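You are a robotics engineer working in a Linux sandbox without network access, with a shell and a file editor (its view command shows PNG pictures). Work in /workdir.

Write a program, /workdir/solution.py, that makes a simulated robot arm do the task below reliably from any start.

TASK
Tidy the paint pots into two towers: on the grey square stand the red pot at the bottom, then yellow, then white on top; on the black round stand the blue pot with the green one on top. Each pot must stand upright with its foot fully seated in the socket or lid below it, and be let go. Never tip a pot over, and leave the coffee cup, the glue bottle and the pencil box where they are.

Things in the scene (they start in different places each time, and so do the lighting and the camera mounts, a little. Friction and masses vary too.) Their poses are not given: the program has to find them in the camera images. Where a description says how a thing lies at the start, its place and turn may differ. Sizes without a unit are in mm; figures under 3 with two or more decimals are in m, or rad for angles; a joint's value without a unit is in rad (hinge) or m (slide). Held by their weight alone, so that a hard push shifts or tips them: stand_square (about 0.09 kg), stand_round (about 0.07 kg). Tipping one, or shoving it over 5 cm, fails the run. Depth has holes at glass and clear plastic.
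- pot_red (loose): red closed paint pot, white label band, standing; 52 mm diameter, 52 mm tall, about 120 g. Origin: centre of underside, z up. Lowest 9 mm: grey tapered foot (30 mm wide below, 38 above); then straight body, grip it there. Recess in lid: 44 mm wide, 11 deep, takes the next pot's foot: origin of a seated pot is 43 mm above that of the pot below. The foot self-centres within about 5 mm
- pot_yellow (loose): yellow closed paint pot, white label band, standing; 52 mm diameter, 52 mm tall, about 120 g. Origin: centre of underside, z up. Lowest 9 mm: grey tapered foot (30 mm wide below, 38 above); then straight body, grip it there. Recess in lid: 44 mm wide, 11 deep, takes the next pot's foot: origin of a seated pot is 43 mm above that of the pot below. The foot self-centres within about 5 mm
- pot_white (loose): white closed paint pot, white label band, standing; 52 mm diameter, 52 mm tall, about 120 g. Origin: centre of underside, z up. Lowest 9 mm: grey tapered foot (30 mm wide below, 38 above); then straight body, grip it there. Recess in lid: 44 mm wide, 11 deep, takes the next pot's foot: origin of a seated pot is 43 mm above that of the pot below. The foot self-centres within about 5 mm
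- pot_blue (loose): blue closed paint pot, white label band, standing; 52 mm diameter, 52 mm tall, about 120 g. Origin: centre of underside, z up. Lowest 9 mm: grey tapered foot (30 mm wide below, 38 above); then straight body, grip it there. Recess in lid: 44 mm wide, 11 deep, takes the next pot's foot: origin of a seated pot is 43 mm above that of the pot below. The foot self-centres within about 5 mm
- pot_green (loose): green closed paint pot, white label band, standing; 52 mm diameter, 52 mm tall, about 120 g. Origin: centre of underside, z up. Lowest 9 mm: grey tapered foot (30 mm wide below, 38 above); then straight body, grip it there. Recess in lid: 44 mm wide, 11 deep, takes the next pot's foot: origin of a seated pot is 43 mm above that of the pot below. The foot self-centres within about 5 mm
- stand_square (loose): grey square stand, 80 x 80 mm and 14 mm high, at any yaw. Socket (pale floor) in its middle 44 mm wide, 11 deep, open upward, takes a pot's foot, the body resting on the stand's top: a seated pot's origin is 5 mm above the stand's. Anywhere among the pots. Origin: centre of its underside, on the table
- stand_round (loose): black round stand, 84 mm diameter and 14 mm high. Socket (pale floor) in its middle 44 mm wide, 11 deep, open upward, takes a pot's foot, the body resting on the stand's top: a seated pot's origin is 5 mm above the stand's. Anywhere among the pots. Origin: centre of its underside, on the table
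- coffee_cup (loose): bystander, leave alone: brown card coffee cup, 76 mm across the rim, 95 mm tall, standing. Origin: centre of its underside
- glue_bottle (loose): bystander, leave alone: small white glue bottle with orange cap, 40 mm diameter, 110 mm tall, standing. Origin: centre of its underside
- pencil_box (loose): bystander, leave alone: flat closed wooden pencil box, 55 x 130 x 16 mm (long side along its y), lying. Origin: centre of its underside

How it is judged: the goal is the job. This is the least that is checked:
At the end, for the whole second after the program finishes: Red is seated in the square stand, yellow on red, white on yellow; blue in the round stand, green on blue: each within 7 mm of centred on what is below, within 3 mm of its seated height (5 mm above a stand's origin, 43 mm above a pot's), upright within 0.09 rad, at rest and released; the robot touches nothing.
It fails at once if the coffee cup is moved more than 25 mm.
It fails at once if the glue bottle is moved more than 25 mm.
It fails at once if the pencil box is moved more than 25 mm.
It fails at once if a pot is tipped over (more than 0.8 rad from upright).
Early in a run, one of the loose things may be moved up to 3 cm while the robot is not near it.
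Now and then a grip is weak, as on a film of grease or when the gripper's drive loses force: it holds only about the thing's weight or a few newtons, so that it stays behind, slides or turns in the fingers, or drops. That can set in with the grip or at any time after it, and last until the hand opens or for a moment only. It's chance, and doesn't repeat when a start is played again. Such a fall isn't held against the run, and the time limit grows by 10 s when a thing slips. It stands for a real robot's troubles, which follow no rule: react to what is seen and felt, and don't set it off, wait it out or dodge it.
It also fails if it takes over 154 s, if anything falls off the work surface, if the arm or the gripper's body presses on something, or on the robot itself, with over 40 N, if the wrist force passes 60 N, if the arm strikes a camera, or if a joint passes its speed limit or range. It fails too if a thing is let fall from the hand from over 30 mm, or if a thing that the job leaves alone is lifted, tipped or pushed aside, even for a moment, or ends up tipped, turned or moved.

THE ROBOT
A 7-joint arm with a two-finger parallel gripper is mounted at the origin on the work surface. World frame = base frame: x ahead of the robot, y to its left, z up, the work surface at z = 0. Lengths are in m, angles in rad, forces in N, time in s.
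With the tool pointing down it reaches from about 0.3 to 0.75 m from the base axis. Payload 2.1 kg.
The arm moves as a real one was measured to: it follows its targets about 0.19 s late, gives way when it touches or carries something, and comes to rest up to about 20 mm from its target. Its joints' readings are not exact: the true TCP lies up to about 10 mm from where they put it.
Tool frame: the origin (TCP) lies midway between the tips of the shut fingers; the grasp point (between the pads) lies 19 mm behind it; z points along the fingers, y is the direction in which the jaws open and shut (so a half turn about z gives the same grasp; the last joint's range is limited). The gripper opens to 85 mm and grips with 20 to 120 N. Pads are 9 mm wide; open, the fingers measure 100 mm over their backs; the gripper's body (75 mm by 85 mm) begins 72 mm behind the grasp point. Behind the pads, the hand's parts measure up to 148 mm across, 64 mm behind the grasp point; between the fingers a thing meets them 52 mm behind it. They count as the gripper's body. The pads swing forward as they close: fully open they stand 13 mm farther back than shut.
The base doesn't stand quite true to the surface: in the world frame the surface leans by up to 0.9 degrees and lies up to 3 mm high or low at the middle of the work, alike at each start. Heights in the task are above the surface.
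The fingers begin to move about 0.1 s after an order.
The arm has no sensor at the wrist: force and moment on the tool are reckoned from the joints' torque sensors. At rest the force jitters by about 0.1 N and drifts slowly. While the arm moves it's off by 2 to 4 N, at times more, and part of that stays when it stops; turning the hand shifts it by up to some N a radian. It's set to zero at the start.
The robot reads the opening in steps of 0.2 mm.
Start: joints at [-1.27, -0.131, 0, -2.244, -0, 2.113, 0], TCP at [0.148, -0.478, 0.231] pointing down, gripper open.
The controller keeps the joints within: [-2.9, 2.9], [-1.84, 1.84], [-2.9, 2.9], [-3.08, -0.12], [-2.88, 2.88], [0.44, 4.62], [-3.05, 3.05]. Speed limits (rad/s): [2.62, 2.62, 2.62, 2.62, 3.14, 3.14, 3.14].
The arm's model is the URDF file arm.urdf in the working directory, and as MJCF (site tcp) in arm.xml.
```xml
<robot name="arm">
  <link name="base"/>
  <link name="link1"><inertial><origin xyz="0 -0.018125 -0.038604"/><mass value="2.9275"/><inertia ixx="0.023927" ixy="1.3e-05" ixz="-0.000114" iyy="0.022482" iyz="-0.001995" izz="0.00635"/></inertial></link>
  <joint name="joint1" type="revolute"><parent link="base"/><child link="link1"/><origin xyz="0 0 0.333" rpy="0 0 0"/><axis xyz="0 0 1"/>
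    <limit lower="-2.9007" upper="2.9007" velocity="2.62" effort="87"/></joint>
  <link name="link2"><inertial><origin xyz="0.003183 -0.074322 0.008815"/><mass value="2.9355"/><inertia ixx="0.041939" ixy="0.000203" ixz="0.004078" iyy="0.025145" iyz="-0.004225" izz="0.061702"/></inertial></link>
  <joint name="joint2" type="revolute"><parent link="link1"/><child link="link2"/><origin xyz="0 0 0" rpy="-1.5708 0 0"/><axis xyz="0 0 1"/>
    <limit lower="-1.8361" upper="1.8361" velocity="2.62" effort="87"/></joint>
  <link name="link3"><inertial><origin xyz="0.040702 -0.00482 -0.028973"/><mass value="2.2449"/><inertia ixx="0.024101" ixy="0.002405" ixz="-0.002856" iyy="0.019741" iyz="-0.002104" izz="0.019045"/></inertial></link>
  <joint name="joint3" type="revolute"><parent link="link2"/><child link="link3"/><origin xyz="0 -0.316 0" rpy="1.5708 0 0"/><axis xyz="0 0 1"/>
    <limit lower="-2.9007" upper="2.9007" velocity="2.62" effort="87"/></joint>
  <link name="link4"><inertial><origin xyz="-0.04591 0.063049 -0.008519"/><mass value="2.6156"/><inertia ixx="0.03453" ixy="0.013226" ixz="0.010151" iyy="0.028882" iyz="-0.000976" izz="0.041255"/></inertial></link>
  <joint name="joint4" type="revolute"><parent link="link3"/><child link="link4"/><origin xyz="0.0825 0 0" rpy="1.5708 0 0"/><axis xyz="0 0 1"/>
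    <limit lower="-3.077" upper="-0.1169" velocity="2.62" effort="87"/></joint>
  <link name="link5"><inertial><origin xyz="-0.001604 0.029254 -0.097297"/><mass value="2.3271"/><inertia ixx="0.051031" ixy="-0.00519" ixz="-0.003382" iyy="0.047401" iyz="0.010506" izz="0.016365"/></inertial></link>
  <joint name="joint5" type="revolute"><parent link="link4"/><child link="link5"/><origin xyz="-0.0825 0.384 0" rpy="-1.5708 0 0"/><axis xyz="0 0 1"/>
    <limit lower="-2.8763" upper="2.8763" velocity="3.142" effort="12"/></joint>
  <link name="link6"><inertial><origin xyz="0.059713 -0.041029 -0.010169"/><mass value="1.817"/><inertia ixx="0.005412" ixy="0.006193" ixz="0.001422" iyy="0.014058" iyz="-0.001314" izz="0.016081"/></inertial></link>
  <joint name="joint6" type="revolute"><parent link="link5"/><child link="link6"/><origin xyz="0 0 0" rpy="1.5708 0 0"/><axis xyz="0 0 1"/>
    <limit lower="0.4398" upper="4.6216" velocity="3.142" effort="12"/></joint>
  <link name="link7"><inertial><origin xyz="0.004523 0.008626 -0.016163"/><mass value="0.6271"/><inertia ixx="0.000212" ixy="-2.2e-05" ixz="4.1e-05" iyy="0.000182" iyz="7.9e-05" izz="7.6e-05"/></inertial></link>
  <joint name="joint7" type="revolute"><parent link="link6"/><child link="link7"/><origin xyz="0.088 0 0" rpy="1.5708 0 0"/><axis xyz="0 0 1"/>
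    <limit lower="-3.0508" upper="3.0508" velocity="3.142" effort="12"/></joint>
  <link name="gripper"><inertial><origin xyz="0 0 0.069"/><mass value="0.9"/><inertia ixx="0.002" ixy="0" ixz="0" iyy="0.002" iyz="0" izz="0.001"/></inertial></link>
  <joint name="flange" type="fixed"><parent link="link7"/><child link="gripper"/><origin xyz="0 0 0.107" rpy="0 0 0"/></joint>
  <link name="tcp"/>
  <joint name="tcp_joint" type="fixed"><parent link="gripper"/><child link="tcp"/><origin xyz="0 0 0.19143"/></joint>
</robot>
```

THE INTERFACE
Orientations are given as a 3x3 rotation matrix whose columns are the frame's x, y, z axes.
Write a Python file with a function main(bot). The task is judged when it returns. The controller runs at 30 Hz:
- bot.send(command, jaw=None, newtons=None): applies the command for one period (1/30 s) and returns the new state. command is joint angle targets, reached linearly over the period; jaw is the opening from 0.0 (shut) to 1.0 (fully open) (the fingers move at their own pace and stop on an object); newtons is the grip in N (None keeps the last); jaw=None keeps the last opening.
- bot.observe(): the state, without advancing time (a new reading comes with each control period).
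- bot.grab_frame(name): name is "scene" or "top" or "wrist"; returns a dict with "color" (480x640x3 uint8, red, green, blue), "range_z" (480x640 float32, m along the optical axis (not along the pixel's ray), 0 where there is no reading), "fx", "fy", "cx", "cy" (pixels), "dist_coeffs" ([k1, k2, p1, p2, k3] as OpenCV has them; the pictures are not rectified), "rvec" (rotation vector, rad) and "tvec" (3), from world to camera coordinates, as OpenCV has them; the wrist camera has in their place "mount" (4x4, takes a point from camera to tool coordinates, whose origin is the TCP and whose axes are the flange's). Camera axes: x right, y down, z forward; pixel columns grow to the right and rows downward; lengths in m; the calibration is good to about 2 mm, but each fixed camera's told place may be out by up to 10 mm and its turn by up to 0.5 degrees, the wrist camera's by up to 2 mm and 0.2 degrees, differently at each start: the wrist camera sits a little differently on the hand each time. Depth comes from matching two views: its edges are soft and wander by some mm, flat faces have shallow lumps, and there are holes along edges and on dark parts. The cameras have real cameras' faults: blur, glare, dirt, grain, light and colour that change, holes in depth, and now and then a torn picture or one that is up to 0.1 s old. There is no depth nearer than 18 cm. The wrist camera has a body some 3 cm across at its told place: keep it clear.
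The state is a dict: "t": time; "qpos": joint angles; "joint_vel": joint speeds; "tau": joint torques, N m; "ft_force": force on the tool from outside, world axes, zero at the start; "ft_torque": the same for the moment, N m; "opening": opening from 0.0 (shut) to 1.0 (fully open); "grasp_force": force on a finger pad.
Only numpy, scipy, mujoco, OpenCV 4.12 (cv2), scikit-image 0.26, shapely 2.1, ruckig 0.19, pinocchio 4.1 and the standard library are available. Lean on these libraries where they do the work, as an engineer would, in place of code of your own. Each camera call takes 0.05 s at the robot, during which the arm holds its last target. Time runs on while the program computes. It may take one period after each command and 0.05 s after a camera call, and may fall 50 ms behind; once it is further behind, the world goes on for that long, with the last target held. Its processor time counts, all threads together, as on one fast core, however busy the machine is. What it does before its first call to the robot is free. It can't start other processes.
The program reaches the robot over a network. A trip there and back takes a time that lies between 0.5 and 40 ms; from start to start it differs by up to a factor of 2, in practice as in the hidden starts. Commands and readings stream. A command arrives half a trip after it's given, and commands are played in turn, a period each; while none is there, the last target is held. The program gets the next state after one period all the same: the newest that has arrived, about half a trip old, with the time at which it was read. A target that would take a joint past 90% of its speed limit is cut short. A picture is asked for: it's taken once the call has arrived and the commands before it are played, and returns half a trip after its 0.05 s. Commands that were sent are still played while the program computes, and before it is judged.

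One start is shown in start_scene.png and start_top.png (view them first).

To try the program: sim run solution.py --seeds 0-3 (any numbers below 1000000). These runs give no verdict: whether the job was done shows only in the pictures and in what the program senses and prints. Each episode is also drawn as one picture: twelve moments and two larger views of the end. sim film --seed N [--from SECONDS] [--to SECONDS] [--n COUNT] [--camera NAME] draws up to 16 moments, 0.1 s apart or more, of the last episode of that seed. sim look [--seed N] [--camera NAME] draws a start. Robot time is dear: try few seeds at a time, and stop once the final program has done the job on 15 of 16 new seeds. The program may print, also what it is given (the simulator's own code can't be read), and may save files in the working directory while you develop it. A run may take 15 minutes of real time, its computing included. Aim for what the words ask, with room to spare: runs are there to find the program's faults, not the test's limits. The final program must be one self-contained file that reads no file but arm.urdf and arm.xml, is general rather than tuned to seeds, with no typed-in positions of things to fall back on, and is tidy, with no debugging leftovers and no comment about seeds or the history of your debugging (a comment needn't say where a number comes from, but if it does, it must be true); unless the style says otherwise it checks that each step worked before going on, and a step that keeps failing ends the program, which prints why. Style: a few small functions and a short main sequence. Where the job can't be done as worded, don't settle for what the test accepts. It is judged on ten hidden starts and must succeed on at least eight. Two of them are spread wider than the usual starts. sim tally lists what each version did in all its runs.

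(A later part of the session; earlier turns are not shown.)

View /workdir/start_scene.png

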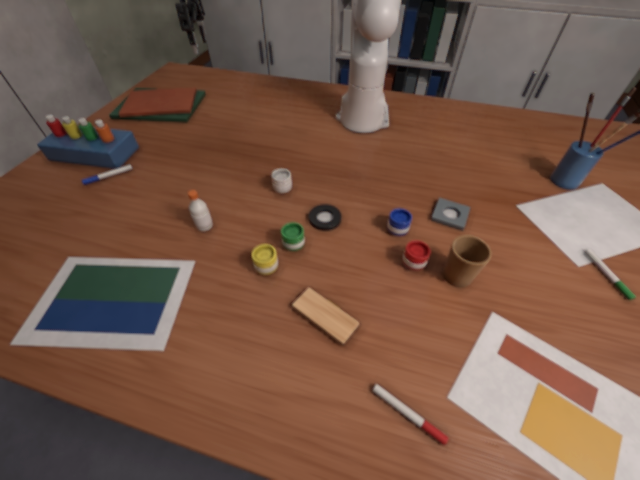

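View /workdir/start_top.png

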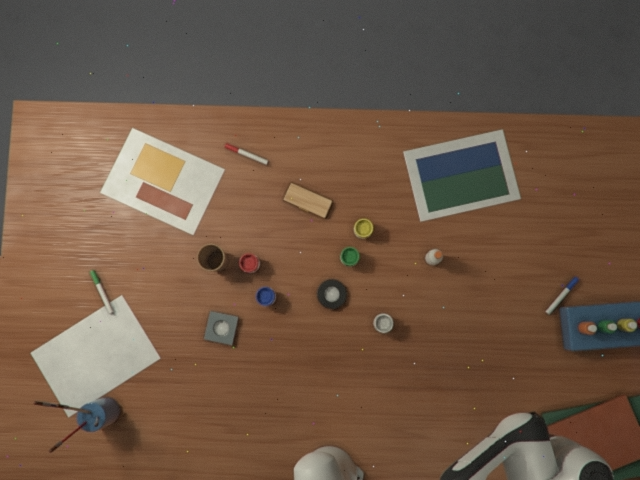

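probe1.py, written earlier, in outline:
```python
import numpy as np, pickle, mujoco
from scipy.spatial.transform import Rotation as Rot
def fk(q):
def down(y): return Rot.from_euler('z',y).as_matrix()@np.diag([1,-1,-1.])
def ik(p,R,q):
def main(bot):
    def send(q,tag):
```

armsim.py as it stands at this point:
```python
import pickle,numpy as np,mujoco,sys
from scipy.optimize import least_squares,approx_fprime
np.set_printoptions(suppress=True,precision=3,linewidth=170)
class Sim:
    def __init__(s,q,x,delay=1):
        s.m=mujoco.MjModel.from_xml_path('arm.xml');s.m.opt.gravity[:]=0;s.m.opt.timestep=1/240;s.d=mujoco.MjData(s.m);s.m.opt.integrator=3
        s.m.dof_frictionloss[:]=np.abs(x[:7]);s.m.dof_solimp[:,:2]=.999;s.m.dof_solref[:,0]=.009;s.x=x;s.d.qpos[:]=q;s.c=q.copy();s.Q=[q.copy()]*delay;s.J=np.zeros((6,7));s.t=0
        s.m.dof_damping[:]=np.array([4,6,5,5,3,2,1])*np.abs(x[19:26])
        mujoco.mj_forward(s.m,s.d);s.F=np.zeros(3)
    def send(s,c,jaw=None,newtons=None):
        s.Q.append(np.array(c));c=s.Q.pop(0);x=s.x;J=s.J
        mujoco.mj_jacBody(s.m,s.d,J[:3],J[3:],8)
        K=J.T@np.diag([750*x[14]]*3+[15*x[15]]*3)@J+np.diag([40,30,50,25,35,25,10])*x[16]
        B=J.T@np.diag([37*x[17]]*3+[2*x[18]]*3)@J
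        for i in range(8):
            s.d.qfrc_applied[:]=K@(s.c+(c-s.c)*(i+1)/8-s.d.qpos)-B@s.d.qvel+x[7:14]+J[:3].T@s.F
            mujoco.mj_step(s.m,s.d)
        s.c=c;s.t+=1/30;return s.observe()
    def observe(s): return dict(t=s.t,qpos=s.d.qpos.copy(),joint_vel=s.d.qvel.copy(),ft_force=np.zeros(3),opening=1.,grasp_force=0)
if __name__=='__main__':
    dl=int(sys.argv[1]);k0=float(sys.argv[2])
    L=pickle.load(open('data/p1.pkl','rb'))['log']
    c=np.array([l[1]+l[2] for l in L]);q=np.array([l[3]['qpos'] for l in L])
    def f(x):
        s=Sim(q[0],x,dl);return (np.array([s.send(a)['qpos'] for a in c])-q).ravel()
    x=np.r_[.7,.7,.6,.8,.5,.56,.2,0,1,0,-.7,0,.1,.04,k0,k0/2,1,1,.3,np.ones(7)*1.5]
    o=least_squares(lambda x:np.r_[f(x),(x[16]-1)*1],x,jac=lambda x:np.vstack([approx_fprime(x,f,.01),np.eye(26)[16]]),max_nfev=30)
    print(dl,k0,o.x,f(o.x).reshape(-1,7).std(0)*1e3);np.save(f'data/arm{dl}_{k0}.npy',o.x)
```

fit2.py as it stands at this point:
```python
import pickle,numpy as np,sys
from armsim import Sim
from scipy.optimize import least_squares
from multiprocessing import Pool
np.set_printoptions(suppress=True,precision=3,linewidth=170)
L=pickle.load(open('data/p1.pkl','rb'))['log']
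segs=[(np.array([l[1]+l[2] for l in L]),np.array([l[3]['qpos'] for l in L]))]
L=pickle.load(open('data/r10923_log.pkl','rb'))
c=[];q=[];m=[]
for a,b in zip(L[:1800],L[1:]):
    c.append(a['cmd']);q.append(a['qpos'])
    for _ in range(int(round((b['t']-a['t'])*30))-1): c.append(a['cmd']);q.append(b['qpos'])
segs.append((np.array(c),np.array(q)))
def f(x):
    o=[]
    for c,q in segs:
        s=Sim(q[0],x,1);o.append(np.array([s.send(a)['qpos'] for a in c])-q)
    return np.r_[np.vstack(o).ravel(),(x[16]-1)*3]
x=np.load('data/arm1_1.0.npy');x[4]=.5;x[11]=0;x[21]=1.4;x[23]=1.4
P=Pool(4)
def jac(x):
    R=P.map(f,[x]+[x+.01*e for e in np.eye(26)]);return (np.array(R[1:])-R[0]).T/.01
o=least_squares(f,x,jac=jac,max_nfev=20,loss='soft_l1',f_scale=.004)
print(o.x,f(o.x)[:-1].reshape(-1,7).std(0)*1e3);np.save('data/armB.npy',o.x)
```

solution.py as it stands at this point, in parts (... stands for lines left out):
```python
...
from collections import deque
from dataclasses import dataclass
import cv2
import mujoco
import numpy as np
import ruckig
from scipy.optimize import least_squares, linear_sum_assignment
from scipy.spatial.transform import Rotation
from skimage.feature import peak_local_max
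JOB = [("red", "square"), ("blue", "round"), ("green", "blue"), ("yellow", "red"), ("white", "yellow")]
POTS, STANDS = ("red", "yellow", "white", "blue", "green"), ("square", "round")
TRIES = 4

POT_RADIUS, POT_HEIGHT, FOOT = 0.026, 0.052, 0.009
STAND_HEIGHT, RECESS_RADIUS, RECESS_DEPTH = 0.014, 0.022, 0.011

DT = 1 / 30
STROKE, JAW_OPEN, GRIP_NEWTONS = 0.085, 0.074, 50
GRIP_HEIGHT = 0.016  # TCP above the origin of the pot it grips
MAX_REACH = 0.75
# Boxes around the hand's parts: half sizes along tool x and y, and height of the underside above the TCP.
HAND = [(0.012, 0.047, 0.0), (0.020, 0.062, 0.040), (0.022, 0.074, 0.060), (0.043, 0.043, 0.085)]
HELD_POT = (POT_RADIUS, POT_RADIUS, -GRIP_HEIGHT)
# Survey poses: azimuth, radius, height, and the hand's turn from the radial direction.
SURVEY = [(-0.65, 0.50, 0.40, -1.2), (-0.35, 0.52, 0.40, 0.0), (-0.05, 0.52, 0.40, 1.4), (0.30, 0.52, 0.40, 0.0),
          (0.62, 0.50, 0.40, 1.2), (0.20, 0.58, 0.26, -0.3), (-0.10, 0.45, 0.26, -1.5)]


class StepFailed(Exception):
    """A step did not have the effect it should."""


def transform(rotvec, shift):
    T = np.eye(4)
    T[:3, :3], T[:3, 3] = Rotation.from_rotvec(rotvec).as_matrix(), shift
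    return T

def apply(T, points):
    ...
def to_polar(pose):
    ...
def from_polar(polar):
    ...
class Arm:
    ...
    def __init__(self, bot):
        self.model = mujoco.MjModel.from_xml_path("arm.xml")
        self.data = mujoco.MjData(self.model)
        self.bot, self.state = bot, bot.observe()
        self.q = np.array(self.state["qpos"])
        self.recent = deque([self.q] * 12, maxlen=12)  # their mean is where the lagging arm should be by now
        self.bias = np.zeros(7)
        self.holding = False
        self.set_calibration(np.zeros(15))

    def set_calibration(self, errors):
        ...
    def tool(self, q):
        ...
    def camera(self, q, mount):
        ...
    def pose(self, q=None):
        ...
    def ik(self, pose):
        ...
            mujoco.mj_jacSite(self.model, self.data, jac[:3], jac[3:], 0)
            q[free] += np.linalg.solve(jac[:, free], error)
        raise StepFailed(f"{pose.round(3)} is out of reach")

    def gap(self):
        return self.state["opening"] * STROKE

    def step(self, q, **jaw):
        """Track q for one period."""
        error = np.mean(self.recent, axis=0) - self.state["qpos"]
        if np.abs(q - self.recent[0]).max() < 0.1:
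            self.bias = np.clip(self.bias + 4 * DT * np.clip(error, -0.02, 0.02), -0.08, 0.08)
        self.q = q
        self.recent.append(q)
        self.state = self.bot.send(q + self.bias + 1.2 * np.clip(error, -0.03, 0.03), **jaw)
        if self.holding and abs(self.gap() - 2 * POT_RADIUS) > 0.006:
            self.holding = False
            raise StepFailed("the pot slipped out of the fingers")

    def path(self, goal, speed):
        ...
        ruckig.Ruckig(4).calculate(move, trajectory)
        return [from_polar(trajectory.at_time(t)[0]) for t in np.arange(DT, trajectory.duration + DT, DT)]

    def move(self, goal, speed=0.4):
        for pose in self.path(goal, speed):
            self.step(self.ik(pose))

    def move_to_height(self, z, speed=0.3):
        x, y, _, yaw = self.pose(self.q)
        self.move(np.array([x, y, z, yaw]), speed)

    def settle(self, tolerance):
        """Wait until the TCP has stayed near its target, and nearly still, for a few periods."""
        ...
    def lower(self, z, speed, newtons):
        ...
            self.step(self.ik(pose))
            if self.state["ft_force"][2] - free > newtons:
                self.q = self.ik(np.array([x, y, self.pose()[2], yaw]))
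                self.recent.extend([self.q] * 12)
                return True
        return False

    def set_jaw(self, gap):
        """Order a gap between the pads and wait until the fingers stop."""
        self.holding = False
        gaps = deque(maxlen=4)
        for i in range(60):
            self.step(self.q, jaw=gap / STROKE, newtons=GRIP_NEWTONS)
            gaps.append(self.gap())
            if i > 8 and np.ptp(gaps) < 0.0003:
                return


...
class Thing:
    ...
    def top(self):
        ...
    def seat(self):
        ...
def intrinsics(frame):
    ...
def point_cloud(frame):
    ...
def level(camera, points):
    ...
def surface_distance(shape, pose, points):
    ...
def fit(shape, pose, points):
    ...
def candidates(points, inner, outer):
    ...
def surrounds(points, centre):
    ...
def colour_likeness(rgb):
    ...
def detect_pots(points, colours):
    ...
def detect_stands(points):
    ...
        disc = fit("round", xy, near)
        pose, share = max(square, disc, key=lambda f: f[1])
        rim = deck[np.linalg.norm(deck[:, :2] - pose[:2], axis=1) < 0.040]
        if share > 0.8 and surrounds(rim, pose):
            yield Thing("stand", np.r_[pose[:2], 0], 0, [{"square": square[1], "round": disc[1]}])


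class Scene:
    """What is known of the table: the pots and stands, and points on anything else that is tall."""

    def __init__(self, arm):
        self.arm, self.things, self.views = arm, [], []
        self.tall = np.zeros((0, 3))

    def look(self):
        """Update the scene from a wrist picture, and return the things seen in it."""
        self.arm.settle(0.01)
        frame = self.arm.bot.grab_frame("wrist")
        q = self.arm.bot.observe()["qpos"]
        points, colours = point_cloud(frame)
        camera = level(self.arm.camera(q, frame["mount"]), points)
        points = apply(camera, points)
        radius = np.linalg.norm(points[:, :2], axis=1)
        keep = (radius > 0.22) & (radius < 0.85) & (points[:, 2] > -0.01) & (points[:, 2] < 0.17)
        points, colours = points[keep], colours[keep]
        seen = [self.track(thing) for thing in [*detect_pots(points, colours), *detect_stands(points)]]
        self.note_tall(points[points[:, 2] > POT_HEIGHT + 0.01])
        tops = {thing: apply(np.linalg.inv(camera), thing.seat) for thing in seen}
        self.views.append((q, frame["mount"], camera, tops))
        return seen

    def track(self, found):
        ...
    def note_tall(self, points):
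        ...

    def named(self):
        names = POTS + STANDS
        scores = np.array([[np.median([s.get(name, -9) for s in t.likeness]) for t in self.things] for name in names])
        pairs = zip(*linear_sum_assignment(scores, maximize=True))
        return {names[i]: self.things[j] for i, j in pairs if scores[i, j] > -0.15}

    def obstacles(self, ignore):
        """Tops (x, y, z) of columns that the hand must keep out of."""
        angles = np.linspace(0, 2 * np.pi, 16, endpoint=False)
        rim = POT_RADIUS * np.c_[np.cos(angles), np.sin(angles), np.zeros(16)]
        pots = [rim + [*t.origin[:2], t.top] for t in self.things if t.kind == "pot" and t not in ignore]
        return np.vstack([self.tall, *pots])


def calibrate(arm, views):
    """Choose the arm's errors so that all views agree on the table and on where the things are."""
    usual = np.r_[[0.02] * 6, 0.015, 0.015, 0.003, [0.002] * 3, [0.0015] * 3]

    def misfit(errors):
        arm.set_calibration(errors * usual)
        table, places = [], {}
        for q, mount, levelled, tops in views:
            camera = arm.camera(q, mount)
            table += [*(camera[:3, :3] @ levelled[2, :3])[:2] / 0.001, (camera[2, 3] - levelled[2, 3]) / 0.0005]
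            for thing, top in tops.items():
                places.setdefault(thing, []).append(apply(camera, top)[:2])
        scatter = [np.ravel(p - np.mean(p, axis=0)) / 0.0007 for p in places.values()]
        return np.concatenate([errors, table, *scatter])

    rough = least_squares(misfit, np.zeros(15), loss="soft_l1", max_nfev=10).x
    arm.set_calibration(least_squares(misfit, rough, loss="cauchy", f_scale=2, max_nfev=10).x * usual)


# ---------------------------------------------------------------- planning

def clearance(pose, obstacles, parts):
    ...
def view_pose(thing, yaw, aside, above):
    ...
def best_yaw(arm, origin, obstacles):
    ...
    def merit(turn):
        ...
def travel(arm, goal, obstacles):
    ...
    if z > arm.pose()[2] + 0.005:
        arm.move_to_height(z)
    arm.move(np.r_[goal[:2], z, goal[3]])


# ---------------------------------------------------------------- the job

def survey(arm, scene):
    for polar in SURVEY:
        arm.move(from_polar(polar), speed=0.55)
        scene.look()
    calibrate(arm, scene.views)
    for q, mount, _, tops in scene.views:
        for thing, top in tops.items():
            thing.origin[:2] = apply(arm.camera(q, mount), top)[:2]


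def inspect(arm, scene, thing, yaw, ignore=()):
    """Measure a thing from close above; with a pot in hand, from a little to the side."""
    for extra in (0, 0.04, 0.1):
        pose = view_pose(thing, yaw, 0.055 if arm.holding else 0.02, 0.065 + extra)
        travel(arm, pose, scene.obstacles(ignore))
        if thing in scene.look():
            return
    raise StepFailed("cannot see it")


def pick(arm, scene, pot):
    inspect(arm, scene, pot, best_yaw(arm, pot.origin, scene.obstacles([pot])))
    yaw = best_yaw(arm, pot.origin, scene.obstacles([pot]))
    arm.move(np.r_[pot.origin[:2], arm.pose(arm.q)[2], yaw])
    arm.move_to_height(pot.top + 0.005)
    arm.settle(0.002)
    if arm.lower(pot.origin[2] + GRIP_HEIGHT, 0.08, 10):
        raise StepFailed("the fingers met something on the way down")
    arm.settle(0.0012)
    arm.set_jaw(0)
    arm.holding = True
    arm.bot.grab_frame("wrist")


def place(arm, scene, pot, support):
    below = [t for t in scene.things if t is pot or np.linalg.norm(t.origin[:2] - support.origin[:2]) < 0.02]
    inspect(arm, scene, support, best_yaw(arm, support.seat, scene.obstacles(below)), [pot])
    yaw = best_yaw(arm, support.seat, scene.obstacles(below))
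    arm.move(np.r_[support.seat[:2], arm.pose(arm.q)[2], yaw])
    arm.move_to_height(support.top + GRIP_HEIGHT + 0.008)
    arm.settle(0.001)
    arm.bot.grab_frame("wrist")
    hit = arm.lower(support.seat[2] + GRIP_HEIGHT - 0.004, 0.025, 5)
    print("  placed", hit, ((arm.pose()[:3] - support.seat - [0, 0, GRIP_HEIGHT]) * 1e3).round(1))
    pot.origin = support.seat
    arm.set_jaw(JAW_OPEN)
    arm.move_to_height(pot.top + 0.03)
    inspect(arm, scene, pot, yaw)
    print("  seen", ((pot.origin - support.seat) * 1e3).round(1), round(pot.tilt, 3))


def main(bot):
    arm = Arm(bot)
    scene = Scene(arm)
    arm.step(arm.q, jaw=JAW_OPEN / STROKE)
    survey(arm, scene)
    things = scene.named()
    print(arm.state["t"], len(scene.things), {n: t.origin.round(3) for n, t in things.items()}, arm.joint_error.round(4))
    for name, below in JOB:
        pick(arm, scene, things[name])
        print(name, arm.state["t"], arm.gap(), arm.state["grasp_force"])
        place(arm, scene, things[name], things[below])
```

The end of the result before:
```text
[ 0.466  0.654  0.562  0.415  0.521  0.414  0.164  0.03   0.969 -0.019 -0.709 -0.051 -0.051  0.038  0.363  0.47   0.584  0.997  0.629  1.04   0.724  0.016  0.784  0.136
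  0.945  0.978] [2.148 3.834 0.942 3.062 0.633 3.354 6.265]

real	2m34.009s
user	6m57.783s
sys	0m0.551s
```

```bash
cd /workdir; cat > pl.py <<'E'
import pickle,numpy as np,cv2
L=pickle.load(open('data/r10923_log.pkl','rb'))
c=np.array([l['cmd'] for l in L]);q=np.array([l['qpos'] for l in L]);v=np.array([l['joint_vel'] for l in L])
a=np.gradient(v,axis=0)*30
ims=[]
for j in range(7):
    e=np.roll(c[:,j],1)-q[:,j];m=np.abs(v[:,j])>.03;m[:3]=0
    if m.sum()<20: x=[.15,0,0,0]
    else: x=np.linalg.lstsq(np.c_[v[m,j],np.sign(v[m,j]),np.ones(m.sum()),a[m,j]],e[m],rcond=None)[0]
    print(j,np.round(x,4))
    im=np.full((400,480,3),255,np.uint8);cv2.line(im,(0,200),(480,200),(200,200,200));cv2.line(im,(240,0),(240,400),(200,200,200))
    for vv,ee,aa in zip(v[:,j],e,a[:,j]): cv2.circle(im,(int(240+np.arcsinh(vv/.02)*50),int(200-(ee-x[0]*vv-x[3]*aa)*3500)),1,(200,0,0))
    ims.append(im)
ims.append(ims[0]*0);cv2.imwrite('m.png',np.vstack([np.hstack(ims[:4]),np.hstack(ims[4:])]))
E
python pl.py
```

View /workdir/m.png

```text
0 [ 0.1517  0.0044 -0.0008  0.0147]
1 [ 0.1744  0.0126 -0.0114  0.0219]
2 [ 0.1083  0.0028 -0.0008  0.0103]
3 [ 2.30e-01  1.00e-04 -1.20e-03  1.72e-02]
4 [0.15 0.   0.   0.  ]
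5 [ 0.1367  0.0234 -0.0072  0.0139]
6 [ 0.1714  0.0122 -0.0039  0.0085]
```

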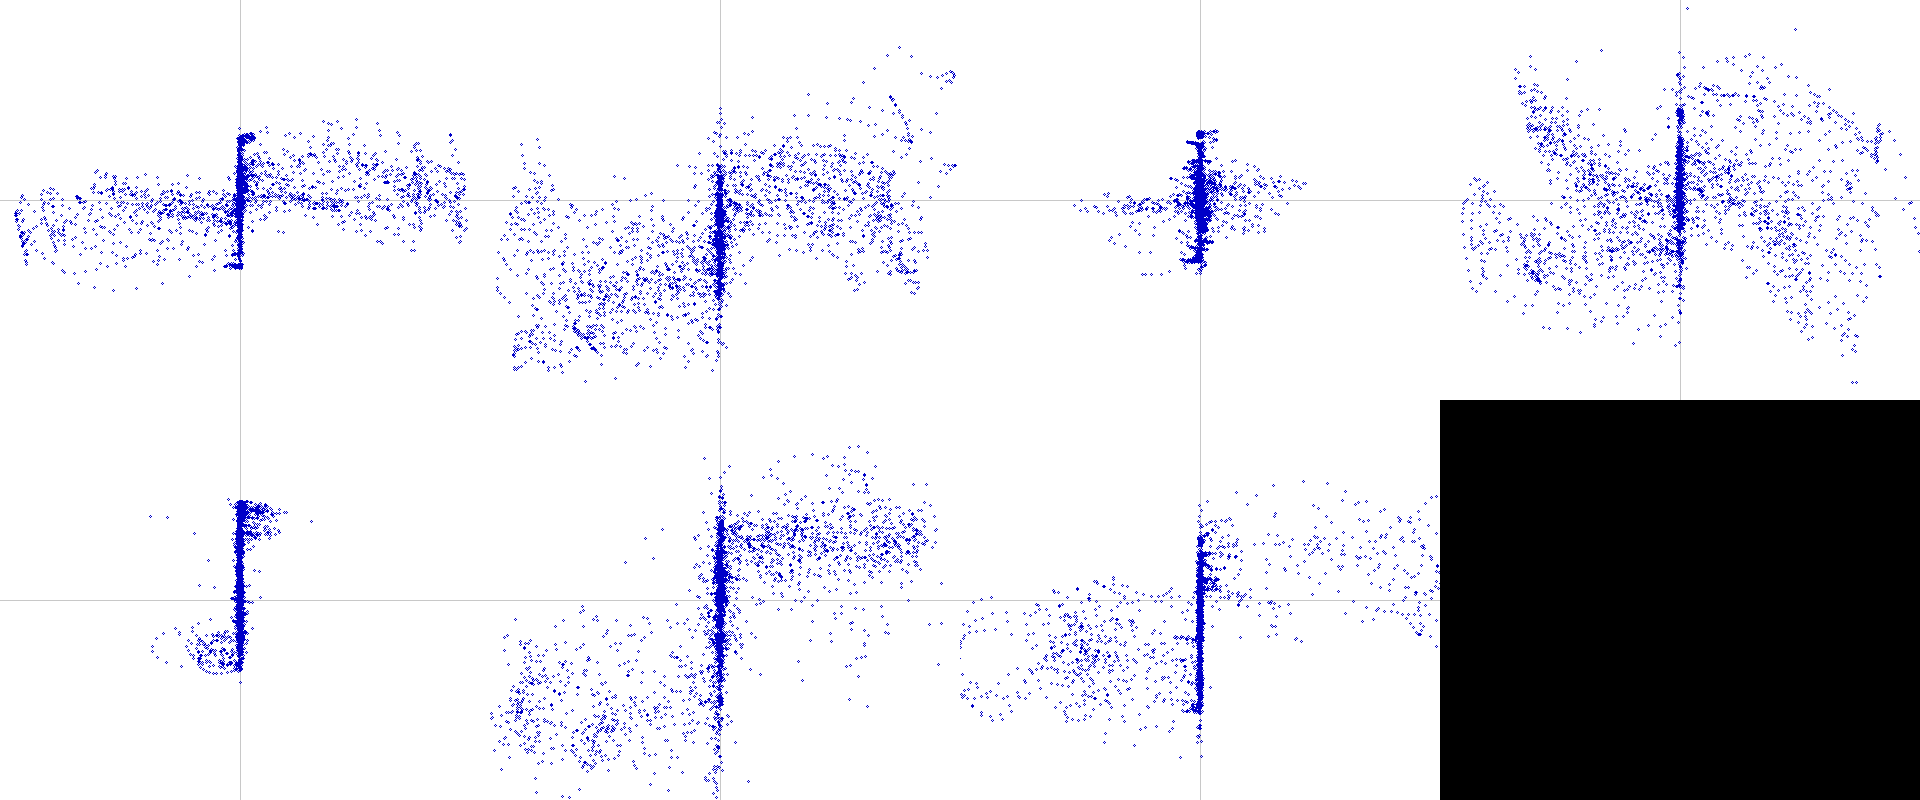

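```bash
cd /workdir; cat > reg.py <<'E'
import pickle,numpy as np,mujoco
np.set_printoptions(suppress=True,precision=3,linewidth=170)
L=pickle.load(open('data/r10923_log.pkl','rb'))
c=np.array([l['cmd'] for l in L]);q=np.array([l['qpos'] for l in L]);v=np.array([l['joint_vel'] for l in L]);tau=np.array([l['tau'] for l in L]);t=np.array([l['t'] for l in L]);hold=np.array([l['hold'] for l in L])
a=np.gradient(v,axis=0)*30
m=mujoco.MjModel.from_xml_path('arm.xml');d=mujoco.MjData(m);J=np.zeros((6,7))
for body in ('flange','tcp'):
 for dl in(1,1.5,2,2.5,3,3.5):
  cd=np.array([np.interp(np.arange(len(c))-dl,np.arange(len(c)),c[:,j]) for j in range(7)]).T
  A=[];Y=[];G=[];Mv=[];Ma=[]
  for i in range(5,len(L)-2):
    if t[i+1]-t[i-4]>.17 or hold[i]:continue
    d.qpos[:]=q[i];d.qvel[:]=v[i];d.qacc[:]=a[i];mujoco.mj_inverse(m,d);inv=d.qfrc_inverse.copy()
    d.qvel[:]=0;d.qacc[:]=0;mujoco.mj_inverse(m,d);g=d.qfrc_inverse.copy()
    mujoco.mj_jacBody(m,d,J[:3],J[3:],8) if body=='flange' else mujoco.mj_jacSite(m,d,J[:3],J[3:],0)
    e=cd[i]-q[i];P,R=J[:3].T@J[:3],J[3:].T@J[3:]
    A.append(np.c_[np.diag(e),P@e,R@e,-np.diag(v[i]),-P@v[i],-R@v[i],np.eye(7),-np.diag(np.sign(v[i]))]);Y.append(tau[i]-g);Ma.append(inv-g);Mv.append(np.abs(v[i])>.015)
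  A=np.array(A);Y=np.array(Y);Ma=np.array(Ma);Mv=np.array(Mv)
  x=np.linalg.lstsq(A[...,:25].reshape(-1,25),Y.ravel(),rcond=None)[0]
  print(body,dl,'tau',x[:18],(A[...,:25]@x-Y).std(),Y.std(),(Y-Ma).std())
  x=np.linalg.lstsq(A[Mv],Ma[Mv],rcond=None)[0];print('    dyn',x.round(2),(A[Mv]@x-Ma[Mv]).std())
E
python reg.py
```

```text
flange 1 tau [ 37.873  26.498  57.506   4.696  42.259  16.543  15.681 259.502  -5.588   7.093   4.612   3.166   0.065  -1.708   0.85    2.695  25.723  -1.035] 0.9602667426112642 2.060024822234267 1.776938821228538
    dyn [ 24.    25.3   83.84   6.68  -2.56  11.19   0.4  252.61   4.75   6.14   6.05   6.52   2.44   0.3    1.35   0.08  26.12   0.79  -0.     0.96  -0.23  -0.68   0.01  -0.1
   0.01   0.42   0.66   0.9    0.28  -0.01   0.24   0.07] 0.4096043756564688
flange 1.5 tau [ 41.135  27.581  54.691   8.85   41.062  18.551  16.71  305.505  -3.449   6.787   5.083   4.737   1.299  -1.896   1.084   2.625  28.765  -0.608] 0.9249985755031771 2.060024822234267 1.776938821228538
    dyn [ 29.17  26.64  72.02  10.71  -4.97  14.33   1.09 294.28   7.7    5.91   6.21   7.06   3.14  -1.33   1.56   0.14  29.35   1.2    0.01   1.14  -0.17  -0.8    0.03  -0.12
   0.01   0.52   0.75   0.85   0.39   0.02   0.36   0.13] 0.3082014540325146
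flange 2 tau [ 44.178  28.291  51.233  15.448  38.9    19.954  17.05  360.921   0.286   6.258   5.658   6.218   3.022  -2.295   1.184   2.422  31.884  -0.017] 0.8888171879041618 2.060024822234267 1.776938821228538
    dyn [ 37.23  27.9   51.58  17.34  -8.77  18.54   5.19 344.94  12.33   5.67   6.38   7.09   4.19  -3.51   1.79   0.62  32.9    1.78   0.01   1.35  -0.11  -0.96   0.06  -0.14
   0.04   0.66   0.87   0.74   0.53   0.04   0.52   0.24] 0.19322953431554413
flange 2.5 tau [ 45.383  28.928  47.769  23.717  36.229  20.409  15.815 426.597   4.871   5.383   6.276   7.531   4.889  -2.933   1.042   1.993  34.24    0.559] 0.8637939511751178 2.060024822234267 1.776938821228538
    dyn [ 45.03  28.92  31.64  26.45 -13.38  23.31  11.44 410.12  17.92   5.13   6.54   6.71   5.52  -5.71   1.92   1.23  36.15   2.31   0.02   1.61  -0.05  -1.16   0.1   -0.17
   0.08   0.8    1.01   0.65   0.7    0.07   0.7    0.39] 0.17469590474130461
flange 3 tau [ 45.193  30.139  43.57   34.57   33.164  19.404  12.436 497.101   9.958   4.198   7.181   8.272   7.051  -3.696   0.635   1.359  35.537   1.036] 0.8613468803708555 2.060024822234267 1.776938821228538
    dyn [ 53.7   31.59  -1.55  37.75 -15.51  27.48   5.16 493.52  20.15   4.01   6.86   5.99   7.06  -7.23   1.98   0.35  40.62   2.28   0.05   1.91   0.09  -1.37   0.13  -0.19
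   0.05   0.97   1.21   0.44   0.9    0.1    0.79   0.33] 0.3507336538145335
flange 3.5 tau [ 42.909  32.733  40.095  44.03   30.675  17.504   8.16  561.843  14.011   2.876   8.179   8.429   8.462  -4.487   0.047   0.747  33.854   1.236] 0.8941589689822278 2.060024822234267 1.776938821228538
    dyn [ 55.7   38.84 -26.29  47.44 -15.28  29.69  -6.28 582.16  19.56   2.2    7.7    5.81   8.09  -7.99   1.8   -0.74  42.64   1.88   0.1    2.25   0.25  -1.57   0.15  -0.22
  -0.01   1.08   1.44   0.27   1.05   0.13   0.79   0.16] 0.5871449503778797
tcp 1 tau [ 51.585  40.682  56.465   0.904  45.771  18.403  16.597 201.602  -7.053   9.329   6.491   2.685  -0.429   5.898   1.881   2.84   16.324  -1.277] 0.9763706080610293 2.060024822234267 1.776938821228538
    dyn [ 39.11  38.05  87.65  -0.18  -5.59  16.71   2.04 205.37   2.48   8.49   7.56   5.2    1.39  10.87   2.66   0.31  18.55   0.46  -0.05   0.99  -0.2   -0.7   -0.03  -0.13
   0.01   0.42   0.67   0.96   0.23  -0.23   0.4    0.07] 0.42615909196130064
tcp 1.5 tau [ 57.049  44.694  52.888   4.618  44.216  20.77   18.153 234.243  -6.128   9.12    7.194   3.377   0.72    5.923   2.212   2.828  18.37   -1.011] 0.9490786301186241 2.060024822234267 1.776938821228538
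    dyn [ 47.43  42.02  76.3    2.67  -8.55  21.54   2.85 236.74   4.27   8.48   7.92   5.6    1.89   7.02   3.1    0.36  21.03   0.73  -0.04   1.16  -0.14  -0.81   0.02  -0.13
   0.02   0.52   0.77   0.9    0.33  -0.14   0.54   0.1 ] 0.3531765342776608
tcp 2 tau [ 62.488  49.334  48.515  10.592  41.804  22.669  19.139 271.01   -4.275   8.651   8.06    3.649   2.301   5.654   2.419   2.683  20.25   -0.639] 0.9257231115039896 2.060024822234267 1.776938821228538
    dyn [ 59.35  47.01  56.89   7.55 -12.18  27.95   5.69 273.65   6.64   8.47   8.39   5.44   2.67   2.05   3.62   0.65  23.76   1.03  -0.03   1.36  -0.07  -0.94   0.08  -0.13
   0.03   0.65   0.9    0.77   0.46  -0.03   0.73   0.17] 0.3043511136190574
tcp 2.5 tau [ 66.061  54.711  44.254  18.164  39.057  23.627  18.772 312.22   -1.947   7.776   8.932   3.75    4.026   5.129   2.36    2.317  21.262  -0.265] 0.9159785337148135 2.060024822234267 1.776938821228538
    dyn [ 71.33  53.33  39.7   14.25 -15.96  35.76   8.16 320.76   8.57   8.12   8.93   4.83   3.74  -2.44   4.1    0.81  26.08   1.2   -0.02   1.6    0.01  -1.1    0.15  -0.12
   0.05   0.78   1.05   0.69   0.61   0.07   0.92   0.23] 0.33741914049983524
tcp 3 tau [ 67.707  60.994  39.581  27.969  35.924  23.149  16.738 351.747   0.581   6.502   9.957   3.168   5.951   4.219   2.016   1.771  21.244   0.053] 0.9302799634428046 2.060024822234267 1.776938821228538
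    dyn [ 83.21  63.28  13.17  22.05 -16.9   44.25   1.47 378.45   6.13   7.1    9.78   3.86   4.88  -7.79   4.6   -0.03  29.13   0.8    0.01   1.88   0.16  -1.25   0.23  -0.1
   0.01   0.91   1.27   0.52   0.77   0.23   1.05   0.11] 0.4893709118759735
tcp 3.5 tau [ 66.538  67.18   36.236  36.767  33.344  21.456  13.965 384.685   2.673   5.006  10.679   2.499   7.253   3.092   1.411   1.217  19.054   0.241] 0.9719626959801937 2.060024822234267 1.776938821228538
    dyn [ 86.37  78.09   0.3   29.26 -16.46  52.09  -3.53 435.64   2.14   5.28  11.02   3.69   5.82 -11.72   4.74  -0.47  29.53   0.33   0.05   2.19   0.3   -1.39   0.28  -0.07
  -0.02   0.97   1.52   0.45   0.89   0.35   1.13  -0.01] 0.6930916806576418
```

```bash
cd /workdir; python - <<'E'
s=open('armsim.py').read()
s=s.replace("s.Q=[q.copy()]*delay","s.Q=[q.copy()]*5;s.dl=delay").replace("s.Q.append(np.array(c));c=s.Q.pop(0)","s.Q=[np.array(c)]+s.Q[:4];k=int(s.dl);c=s.Q[k]+(s.dl-k)*(s.Q[k+1]-s.Q[k])")
open('armsim.py','w').write(s)
s=open('fit2.py').read()
s=s.replace("Sim(q[0],x,1)","Sim(q[0],x,x[26])").replace("eye(26)","eye(27)").replace("x=np.load('data/arm1_1.0.npy');x[4]=.5;x[11]=0;x[21]=1.4;x[23]=1.4","x=np.r_[.72,.93,.7,.62,.7,.6,.3,0,1.45,0,-1.05,0,-.15,.05,400/750,np.ones(11),2.2]").replace("max_nfev=20","max_nfev=10").replace("armB","armC").replace("*3]","*10]")
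open('fit2.py','w').write(s)
E
time OMP_NUM_THREADS=1 python fit2.py
```

```text
Traceback (most recent call last):
  File "/workdir/fit2.py", line 23, in <module>
    o=least_squares(f,x,jac=jac,max_nfev=10,loss='soft_l1',f_scale=.004)
  File "/workdir/fit2.py", line 17, in f
    s=Sim(q[0],x,x[26]);o.append(np.array([s.send(a)['qpos'] for a in c])-q)
                                           ~~~~~~^^^
  File "/workdir/armsim.py", line 11, in send
    s.Q=[np.array(c)]+s.Q[:4];k=int(s.dl);c=s.Q[k]+(s.dl-k)*(s.Q[k+1]-s.Q[k]);x=s.x;J=s.J
                                                             ~~~^^^^^
IndexError: list index out of range

real	0m15.198s
user	0m42.960s
sys	0m0.296s
```

```bash
cd /workdir; sed -i 's/k=int(s.dl)/s.dl=min(max(s.dl,0),3.9);k=int(s.dl)/' armsim.py; sed -i 's/^o=least_squares(f,x,jac=jac,max_nfev=10,/print(f(x)[:-1].reshape(-1,7).std(0)*1e3)\nx0=x.copy();f0=f;o=least_squares(lambda d:f(x0+d),x*0,jac=lambda d:jac(x0+d),x_scale=.1,max_nfev=10,/; s/^print(o.x,/o.x+=x0;print(o.x,/' fit2.py; time OMP_NUM_THREADS=1 python fit2.py
```

```text
[4.883 4.465 2.753 4.66  3.369 6.246 7.691]
[ 0.781  1.031  0.882  0.69   0.881  0.762  0.328  0.049  1.474 -0.03  -1.048 -0.124 -0.076  0.071  0.519  1.007  0.994  0.926  0.988  1.299  1.066  1.012  1.097  1.001
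  1.08   1.151  2.498] [0.834 2.784 0.635 1.769 0.238 2.052 0.928]

real	2m10.537s
user	6m23.923s
sys	0m0.458s
```

```bash
cd /workdir; cat > tune.py <<'E'
import numpy as np,itertools,collections,mujoco
from armsim import Sim
from probe1 import fk,ik,down,M,D
from multiprocessing import Pool
x0=np.load('data/armC.npy')
FR=np.array([.78,1.03,.88,.69,.88,.76,.33]);M.opt.gravity[:]=0
def mats():
    J=np.zeros((6,7));mujoco.mj_jacBody(M,D,J[:3],J[3:],8)
    return np.diag([40,30,50,25,35,25,10])+J.T@np.diag([400]*3+[15]*3)@J,np.diag([5,6.5,5,5.5,3,2.2,1.1])+J.T@np.diag([35]*3+[2]*3)@J
def run(kp,ki,ff,sg,eps,delay,fs):
    x=x0.copy();x[:7]*=fs
    q=ik(np.array([.5,-.2,.17]),down(0),np.array([0,0,0,-2.2,0,2.2,0.]));s=Sim(q,x,delay);p=np.array([.5,-.2,.17]);y=0;I=np.zeros(7);st=s.observe();dr=np.zeros(7);out=[];v0=np.zeros(7)
    H=collections.deque([q]*4,4)
    for _ in range(45):
        e=q-st['qpos'];I+=.07*e;st=s.send(q+I)
    for k,(g,gy,T) in enumerate((([.6,.2,.13],1,1.5),([.59,.19,.06],1,.7),([.59,.19,.02],1,.6),([.59,.19,.15],1,.8),([.38,-.1,.15],-.5,1.5),([.33,-.08,.09],-.5,.8),([.33,-.08,.07],-.5,.7),([.33,-.08,.17],-.5,.7),([.65,-.2,.13],.5,1.5),([.64,-.2,.06],.5,.7),([.64,-.2,.02],.5,.6))):
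        g=np.array(g);n=int(T*30);E=[];s.F[2]=-1.2*(3<=k<=6)
        for i in range(1,n+19):
            u=min(i/n,1);u=u**3*(10-15*u+6*u*u);pp=p+u*(g-p)
            qn=ik(pp,down(y+u*(gy-y)),q);K,B=mats();v=(qn-q)*30;mujoco.mj_crb(M,D);Ma=np.zeros(7);mujoco.mj_mulM(M,D,Ma,(v-v0)*30);v0=v
            e=(H[0]+H[1])/2-st['qpos'];I+=ki/30*np.clip(e,-.01,.01)
            dr=np.clip(dr+(qn-q)/eps+sg*np.clip(e/.002,-1,1),-1,1)
            st=s.send(qn+kp*e+I+np.linalg.solve(K,Ma+B@v+ff*FR*dr));q=qn;H.append(q);E.append(fk(st['qpos'])[0]-g)
        E=np.array(E)*1e3;N=np.linalg.norm(E,axis=1)
        out.append([np.linalg.norm(E[:,:2],axis=1).max(),N[n+3],N[n+8],N[n+12],N[-1]]);p=g;y=gy
    o=np.array(out);return np.r_[o[[2,6,10],0].max(),o[:,1:].mean(0),o[[1,2,5,6,9,10],1:].max(0)]
def both(a): return np.mean([run(*a,2.5,1),run(*a,2.2,1.2),run(*a,3,.8)],0)
A=list(itertools.product((0,.5,1),(1,2.5),(.6,.85,1),(0,.07,.2),(.0003,.002)))
R=Pool(4).map(both,A)
for i in np.argsort([r[0]+r[2]+r[3]+r[7]/2+r[8]/2 for r in R])[:15]:print(A[i],R[i].round(1))
E
time OMP_NUM_THREADS=1 python tune.py
```

```text
(0.5, 1, 0.6, 0.2, 0.002) [1.5 2.1 1.7 1.5 1.1 2.7 1.7 1.5 1.3]
(0.5, 1, 0.6, 0.07, 0.002) [1.4 2.1 1.7 1.6 1.4 2.4 2.  1.7 1.6]
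(0.5, 1, 0.85, 0.2, 0.002) [1.8 2.1 1.7 1.3 1.2 2.5 2.  1.6 1.6]
(0.5, 1, 0.6, 0.2, 0.0003) [1.8 2.1 1.7 1.6 1.2 2.3 2.  1.8 1.4]
(0.5, 1, 0.6, 0, 0.002) [1.3 2.1 1.8 1.7 1.6 2.3 2.1 2.  2. ]
(0, 1, 0.85, 0.2, 0.002) [1.2 2.7 2.4 1.9 1.1 3.1 2.8 1.8 1. ]
(0.5, 1, 0.6, 0, 0.0003) [1.6 2.1 1.8 1.7 1.6 2.3 2.  2.  2. ]
(0.5, 1, 0.6, 0.07, 0.0003) [1.7 2.1 1.8 1.7 1.5 2.3 2.  2.  2. ]
(0, 1, 0.85, 0.2, 0.0003) [1.2 2.6 2.4 2.  1.1 3.1 2.9 2.  1.1]
(0.5, 1, 0.85, 0.2, 0.0003) [2.4 2.  1.9 1.4 1.1 2.1 2.4 1.8 1.2]
(0.5, 1, 0.85, 0, 0.002) [1.5 2.2 1.9 1.8 1.8 2.4 2.  2.  2. ]
(0.5, 2.5, 0.6, 0.07, 0.002) [2.3 2.6 1.8 1.5 1.4 3.3 2.  1.7 1.6]
(0.5, 2.5, 0.6, 0.2, 0.002) [2.4 2.6 1.8 1.4 1.1 3.3 1.8 1.8 1.6]
(0.5, 2.5, 0.6, 0.07, 0.0003) [2.3 2.5 1.8 1.6 1.4 3.3 1.7 1.7 1.7]
(0.5, 2.5, 0.6, 0.2, 0.0003) [2.5 2.5 1.8 1.4 1.1 3.2 1.9 1.9 1.4]

real	1m16.453s
user	4m10.250s
sys	0m0.317s
```

```bash
cd /workdir; python - <<'E'
s=open('solution.py').read()
def R(a,b):
    global s
    assert s.count(a)==1,a
    s=s.replace(a,b)
def between(a,b,new):
    global s
    i=s.index(a);j=s.index(b,i) if b else len(s)
    s=s[:i]+new+s[j:]
R('GRIP_HEIGHT = 0.016','GRIP_HEIGHT = 0.019')
R('''

class StepFailed''','''
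# The arm's own controller and friction, as fitted to logged motion: per joint, and per axis of the flange.
JOINT_STIFFNESS, FLANGE_STIFFNESS = np.diag([40, 30, 50, 25, 35, 25, 10]), np.diag([400] * 3 + [15] * 3)
JOINT_DAMPING, FLANGE_DAMPING = np.diag([5, 6.5, 5, 5.5, 3, 2.2, 1.1]), np.diag([35] * 3 + [2] * 3)
FRICTION = np.array([0.78, 1.03, 0.88, 0.69, 0.88, 0.76, 0.33])


class StepFailed''')
R('''        self.recent = deque([self.q] * 12, maxlen=12)  # their mean is where the lagging arm should be by now
        self.bias = np.zeros(7)
''','''        self.recent = deque([self.q] * 4, maxlen=4)  # targets sent; the readings answer to the oldest two
        self.velocity, self.direction, self.bias = np.zeros((3, 7))
''')
R('''        self.bot, self.state''','''        self.model.opt.gravity[:] = 0
        self.bot, self.state''')
between('    def step(self','    def move_to_height','''    def lead(self, q, velocity, acceleration):
        """How far a command must run ahead of q for the arm to follow this motion."""
        data, jac = self.data, np.zeros((6, 7))
        data.qpos[:], data.qvel[:], data.qacc[:] = q, velocity, acceleration
        mujoco.mj_inverse(self.model, data)
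        mujoco.mj_jacBody(self.model, data, jac[:3], jac[3:], self.model.body("gripper").id)
        drag = (JOINT_DAMPING + jac.T @ FLANGE_DAMPING @ jac) @ velocity + 0.7 * FRICTION * self.direction
        return np.linalg.solve(JOINT_STIFFNESS + jac.T @ FLANGE_STIFFNESS @ jac, data.qfrc_inverse + drag)

    def step(self, q, **jaw):
        """Track q for one period."""
        error = (self.recent[0] + self.recent[1]) / 2 - self.state["qpos"]
        velocity = (q - self.q) / DT
        self.bias = np.clip(self.bias + DT * np.clip(error, -0.01, 0.01), -0.05, 0.05)
        self.direction = np.clip(self.direction + (q - self.q) / 0.002 + 0.15 * np.clip(error / 0.002, -1, 1), -1, 1)
        command = q + self.lead(q, velocity, (velocity - self.velocity) / DT) + self.bias + 0.5 * error
        self.q, self.velocity = q, velocity
        self.recent.append(q)
        self.state = self.bot.send(command, **jaw)

    def slipped(self):
        return self.holding and abs(self.gap() - 2 * POT_RADIUS) > 0.008

    def move(self, goal, speed=0.4, newtons=20):
        """Go along a line in polar coordinates. Brake and fail if the pot slips out or something pushes back."""
        move, trajectory = ruckig.InputParameter(4), ruckig.Trajectory(4)
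        move.current_position, move.target_position = to_polar(self.pose(self.q)), to_polar(goal)
        move.max_velocity = [2 * speed, speed, speed, 1.7]
        move.max_acceleration = [2.0, 1.0, 1.0, 4.0]
        move.max_jerk = [10.0, 5.0, 5.0, 20.0]
        move.synchronization = ruckig.Synchronization.Phase
        ruckig.Ruckig(4).calculate(move, trajectory)
        t, rate, trouble, free = 0, 1, None, self.state["ft_force"][2]
        while t < trajectory.duration and rate > 0:
            t += rate * DT
            self.step(self.ik(from_polar(trajectory.at_time(t)[0])))
            if self.slipped():
                trouble = "the pot slipped out of the fingers"
            elif self.state["ft_force"][2] - free > newtons:
                trouble = "the hand met something"
            if trouble:
                rate -= 0.01 + 0.06 / speed
        if trouble:
            self.step(self.q)
            raise StepFailed(trouble)

''')
between('    def move_to_height','    def set_jaw','''    def move_to_height(self, z, speed=0.3, newtons=20):
        x, y, _, yaw = self.pose(self.q)
        self.move(np.array([x, y, z, yaw]), speed, newtons)

    def settle(self, sideways):
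        """Wait, for a limited time, until the TCP is nearly still and this near to the vertical through its target."""
        trail = deque(maxlen=4)
        for _ in range(40):
            self.step(self.q)
            trail.append(self.pose()[:3] - self.pose(self.q)[:3])
            if len(trail) == 4 and np.hypot(*trail[-1][:2]) < sideways and np.ptp(trail, axis=0).max() < 0.0006:
                return

''')
R('''def likeness''','') if 'def likeness' in s else 0
R('''class Scene:''','''def held_origin(points):
    """Tool x and z of the underside of the held pot, from points on its lower wall; None if that isn't in sight."""
    x, y, z = points[np.abs(points[:, 1]) < 0.018].T
    if len(z) < 15:
        return None
    edge = np.percentile(z, 90)
    axis = (x + np.sqrt(POT_RADIUS ** 2 - y ** 2))[z > edge - 0.008]
    return np.array([np.median(axis), edge + FOOT])


class Scene:''')
R('''        points, colours = point_cloud(frame)
        camera = level(self.arm.camera(q, frame["mount"]), points)
''','''        points, colours = point_cloud(frame)
        in_tool = apply(frame["mount"] @ self.arm.mount_error, points)
        in_hand = (np.linalg.norm(in_tool[:, :2], axis=1) < 0.045) & (in_tool[:, 2] < 0.042)
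        self.held = held_origin(in_tool[in_hand])
        camera = level(self.arm.camera(q, frame["mount"]), points)
''')
R("keep = (radius > 0.22)","keep = ~in_hand & (radius > 0.22)")
R("        self.tall = np.zeros((0, 3))\n","        self.tall, self.held = np.zeros((0, 3)), None\n")
R("def obstacles(self, ignore):","def obstacles(self, ignore=()):")
R("-GRIP_HEIGHT)\n","-GRIP_HEIGHT - 0.008)\n")
between('def survey(',None,'''def survey(arm, scene):
    arm.move_to_height(max(arm.pose()[2], 0.2))
    for polar in SURVEY:
        arm.move(from_polar(polar), speed=0.55)
        scene.look()


def find(arm, scene, name):
    """The thing of this name; if it has gone missing, look around here and then over the whole table."""
    if name not in scene.named():
        arm.move_to_height(0.28)
        scene.look()
    if name not in scene.named():
        survey(arm, scene)
    if name not in scene.named():
        raise StepFailed(f"{name} is nowhere to be seen standing")
    return scene.named()[name]


def inspect(arm, scene, thing, yaw):
    """Measure a thing from close above; with a pot in hand, from a little to the side."""
    for above in (0.07, 0.11, 0.17):
        travel(arm, view_pose(thing, yaw, 0.05 if arm.holding else 0.01, above), scene.obstacles())
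        if thing in scene.look():
            return
    scene.things.remove(thing)
    raise StepFailed(f"a {thing.kind} is not where it was")


def hover(arm, scene, origin, z, ignore):
    """Bring the hand over an origin, turned to where there is room, and down to height z."""
    yaw = best_yaw(arm, origin, scene.obstacles(ignore))
    travel(arm, np.r_[origin[:2], z, yaw], scene.obstacles(ignore))
    arm.move_to_height(z)
    arm.settle(0.0015)


def pick(arm, scene, pot):
    inspect(arm, scene, pot, best_yaw(arm, pot.origin, scene.obstacles([pot])))
    hover(arm, scene, pot.origin, pot.top + 0.01, [pot])
    arm.move_to_height(pot.origin[2] + GRIP_HEIGHT, speed=0.1, newtons=12)
    arm.settle(0.0012)
    arm.set_jaw(0)
    arm.holding = True
    scene.things.remove(pot)
    arm.move_to_height(pot.origin[2] + 0.1)
    scene.look()
    print("  held", arm.state["t"], None if scene.held is None else (scene.held * 1e3).round(1), arm.state["grasp_force"])


def place(arm, scene, pot, support):
    inspect(arm, scene, support, best_yaw(arm, support.seat, scene.obstacles([support])))
    print("  held", None if scene.held is None else (scene.held * 1e3).round(1))
    hover(arm, scene, support.seat, support.top + GRIP_HEIGHT + 0.01, [support])
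    arm.move_to_height(support.seat[2] + GRIP_HEIGHT - 0.002, speed=0.04, newtons=12)
    arm.settle(0.003)
    print("  placed", ((arm.pose()[:3] - support.seat - [0, 0, GRIP_HEIGHT]) * 1e3).round(1))
    pot.origin = support.seat
    scene.things.append(pot)
    arm.set_jaw(JAW_OPEN)
    arm.move_to_height(pot.top + 0.07)
    inspect(arm, scene, pot, arm.pose(arm.q)[3])
    print("  seen", ((pot.origin - support.seat) * 1e3).round(1), round(pot.tilt, 3))


def seated(pot, support):
    off = pot.origin - support.seat
    return np.hypot(*off[:2]) < 0.008 and abs(off[2]) < 0.0025 and pot.tilt < 0.07


def stack(arm, scene, name, below):
    """Seat one pot on its support, and return whether that worked."""
    for _ in range(TRIES):
        try:
            support = find(arm, scene, below)
            if not arm.holding:
                pot = find(arm, scene, name)
                if seated(pot, support):
                    return True
                pick(arm, scene, pot)
            place(arm, scene, pot, support)
            if seated(pot, support):
                return True
            raise StepFailed("it is not seated")
        except StepFailed as why:
            print(f"{name} on {below}, at {arm.state['t']:.1f} s: {why}")
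            arm.holding = arm.holding and not arm.slipped()
            arm.move_to_height(arm.pose()[2] + 0.03)
            if not arm.holding:
                arm.set_jaw(JAW_OPEN)
    return False


def main(bot):
    arm = Arm(bot)
    scene = Scene(arm)
    arm.step(arm.q, jaw=JAW_OPEN / STROKE)
    survey(arm, scene)
    calibrate(arm, scene.views)
    print(arm.state["t"], len(scene.things), {n: t.origin.round(3).tolist() for n, t in scene.named().items()}, arm.joint_error.round(3))
    for name, below in JOB:
        if not stack(arm, scene, name, below):
            print(f"Giving up: {name} could not be seated on {below} in {TRIES} tries.")
            return
    print("Both towers stand.")
''')
R('''f_scale=2, max_nfev=10).x * usual)
''','''f_scale=2, max_nfev=10).x * usual)
    for q, mount, _, tops in views:
        for thing, top in tops.items():
            thing.origin[:2] = apply(arm.camera(q, mount), top)[:2]
''')
open('solution.py','w').write(s)
E
cat > t1.py <<'E'
import numpy as np,solution as S
from armsim import Sim
np.set_printoptions(suppress=True,precision=2,linewidth=170)
b=Sim(np.array([-1.27,-.131,0,-2.244,0,2.113,0]),np.load('data/armC.npy'),2.5);arm=S.Arm(b)
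V=[];st=b.send
def sd(*a,**k):
    r=st(*a,**k);V.append(r['joint_vel']);return r
b.send=sd
for p in [S.from_polar(p) for p in S.SURVEY]+[np.array(p) for p in([.6,.2,.12,1],[.6,.2,.06,1],[.6,.2,.02,1],[.6,.2,.12,1],[.3,-.1,.12,-2],[.3,-.1,.04,-2],[.74,0,.2,1.5])]:
    t=b.t;arm.move(p,.55);t1=b.t;arm.settle(.0015);print(round(t1-t,2),round(b.t-t1,2),(arm.pose()-p)*1e3,arm.q)
print(np.abs(V).max(0))
E
python t1.py
```

```text
1.33 0.3 [-0.32 -0.28 -1.87  0.36] [-0.65 -0.19  0.   -1.87 -0.    1.68  1.2 ]
1.33 0.13 [-0.41 -0.37 -0.24 -2.41] [-0.35 -0.13  0.   -1.8  -0.    1.68 -0.  ]
1.47 0.13 [-0.06 -0.52 -0.12 -2.23] [-0.05 -0.13  0.   -1.8  -0.    1.68 -1.4 ]
1.47 0.13 [ 0.17 -0.59 -0.03  0.34] [ 0.3  -0.13  0.   -1.8  -0.    1.68 -0.  ]
1.33 0.13 [ 0.51 -0.33 -0.01 -2.01] [ 0.62 -0.19  0.   -1.87 -0.    1.68 -1.2 ]
1.53 0.13 [-0.93  0.83  1.04  2.03] [ 0.2   0.08  0.   -1.91 -0.    1.99  0.3 ]
1.33 0.13 [ 0.97  0.48 -1.1   2.01] [-0.1  -0.31  0.   -2.35 -0.    2.04  1.5 ]
1.93 0.13 [ 0.08 -0.84  1.35 -2.52] [ 0.32  0.38  0.   -1.87 -0.    2.25 -0.68]
0.73 0.2 [ 0.66  0.16 -1.27 -1.32] [ 0.32  0.47  0.   -1.9  -0.    2.37 -0.68]
0.67 0.13 [-0.27 -0.15 -1.98 -1.32] [ 0.32  0.55  0.   -1.9  -0.    2.44 -0.68]
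0.87 0.13 [-0.12 -0.    0.43 -1.06] [ 0.32  0.38  0.   -1.87 -0.    2.25 -0.68]
2.03 0.13 [ 0.98  0.41 -1.53  3.54] [-0.32 -0.54  0.   -2.94 -0.    2.4   1.68]
0.8 0.4 [-1.37  0.61 -2.68  2.06] [-0.32 -0.25  0.   -2.99 -0.    2.74  1.68]
2.5 0.13 [-0.3  -0.49  1.8  -2.83] [ 0.    0.67  0.   -1.19 -0.    1.86 -1.5 ]
[0.95 0.84 0.04 1.27 0.   0.94 1.73]
```

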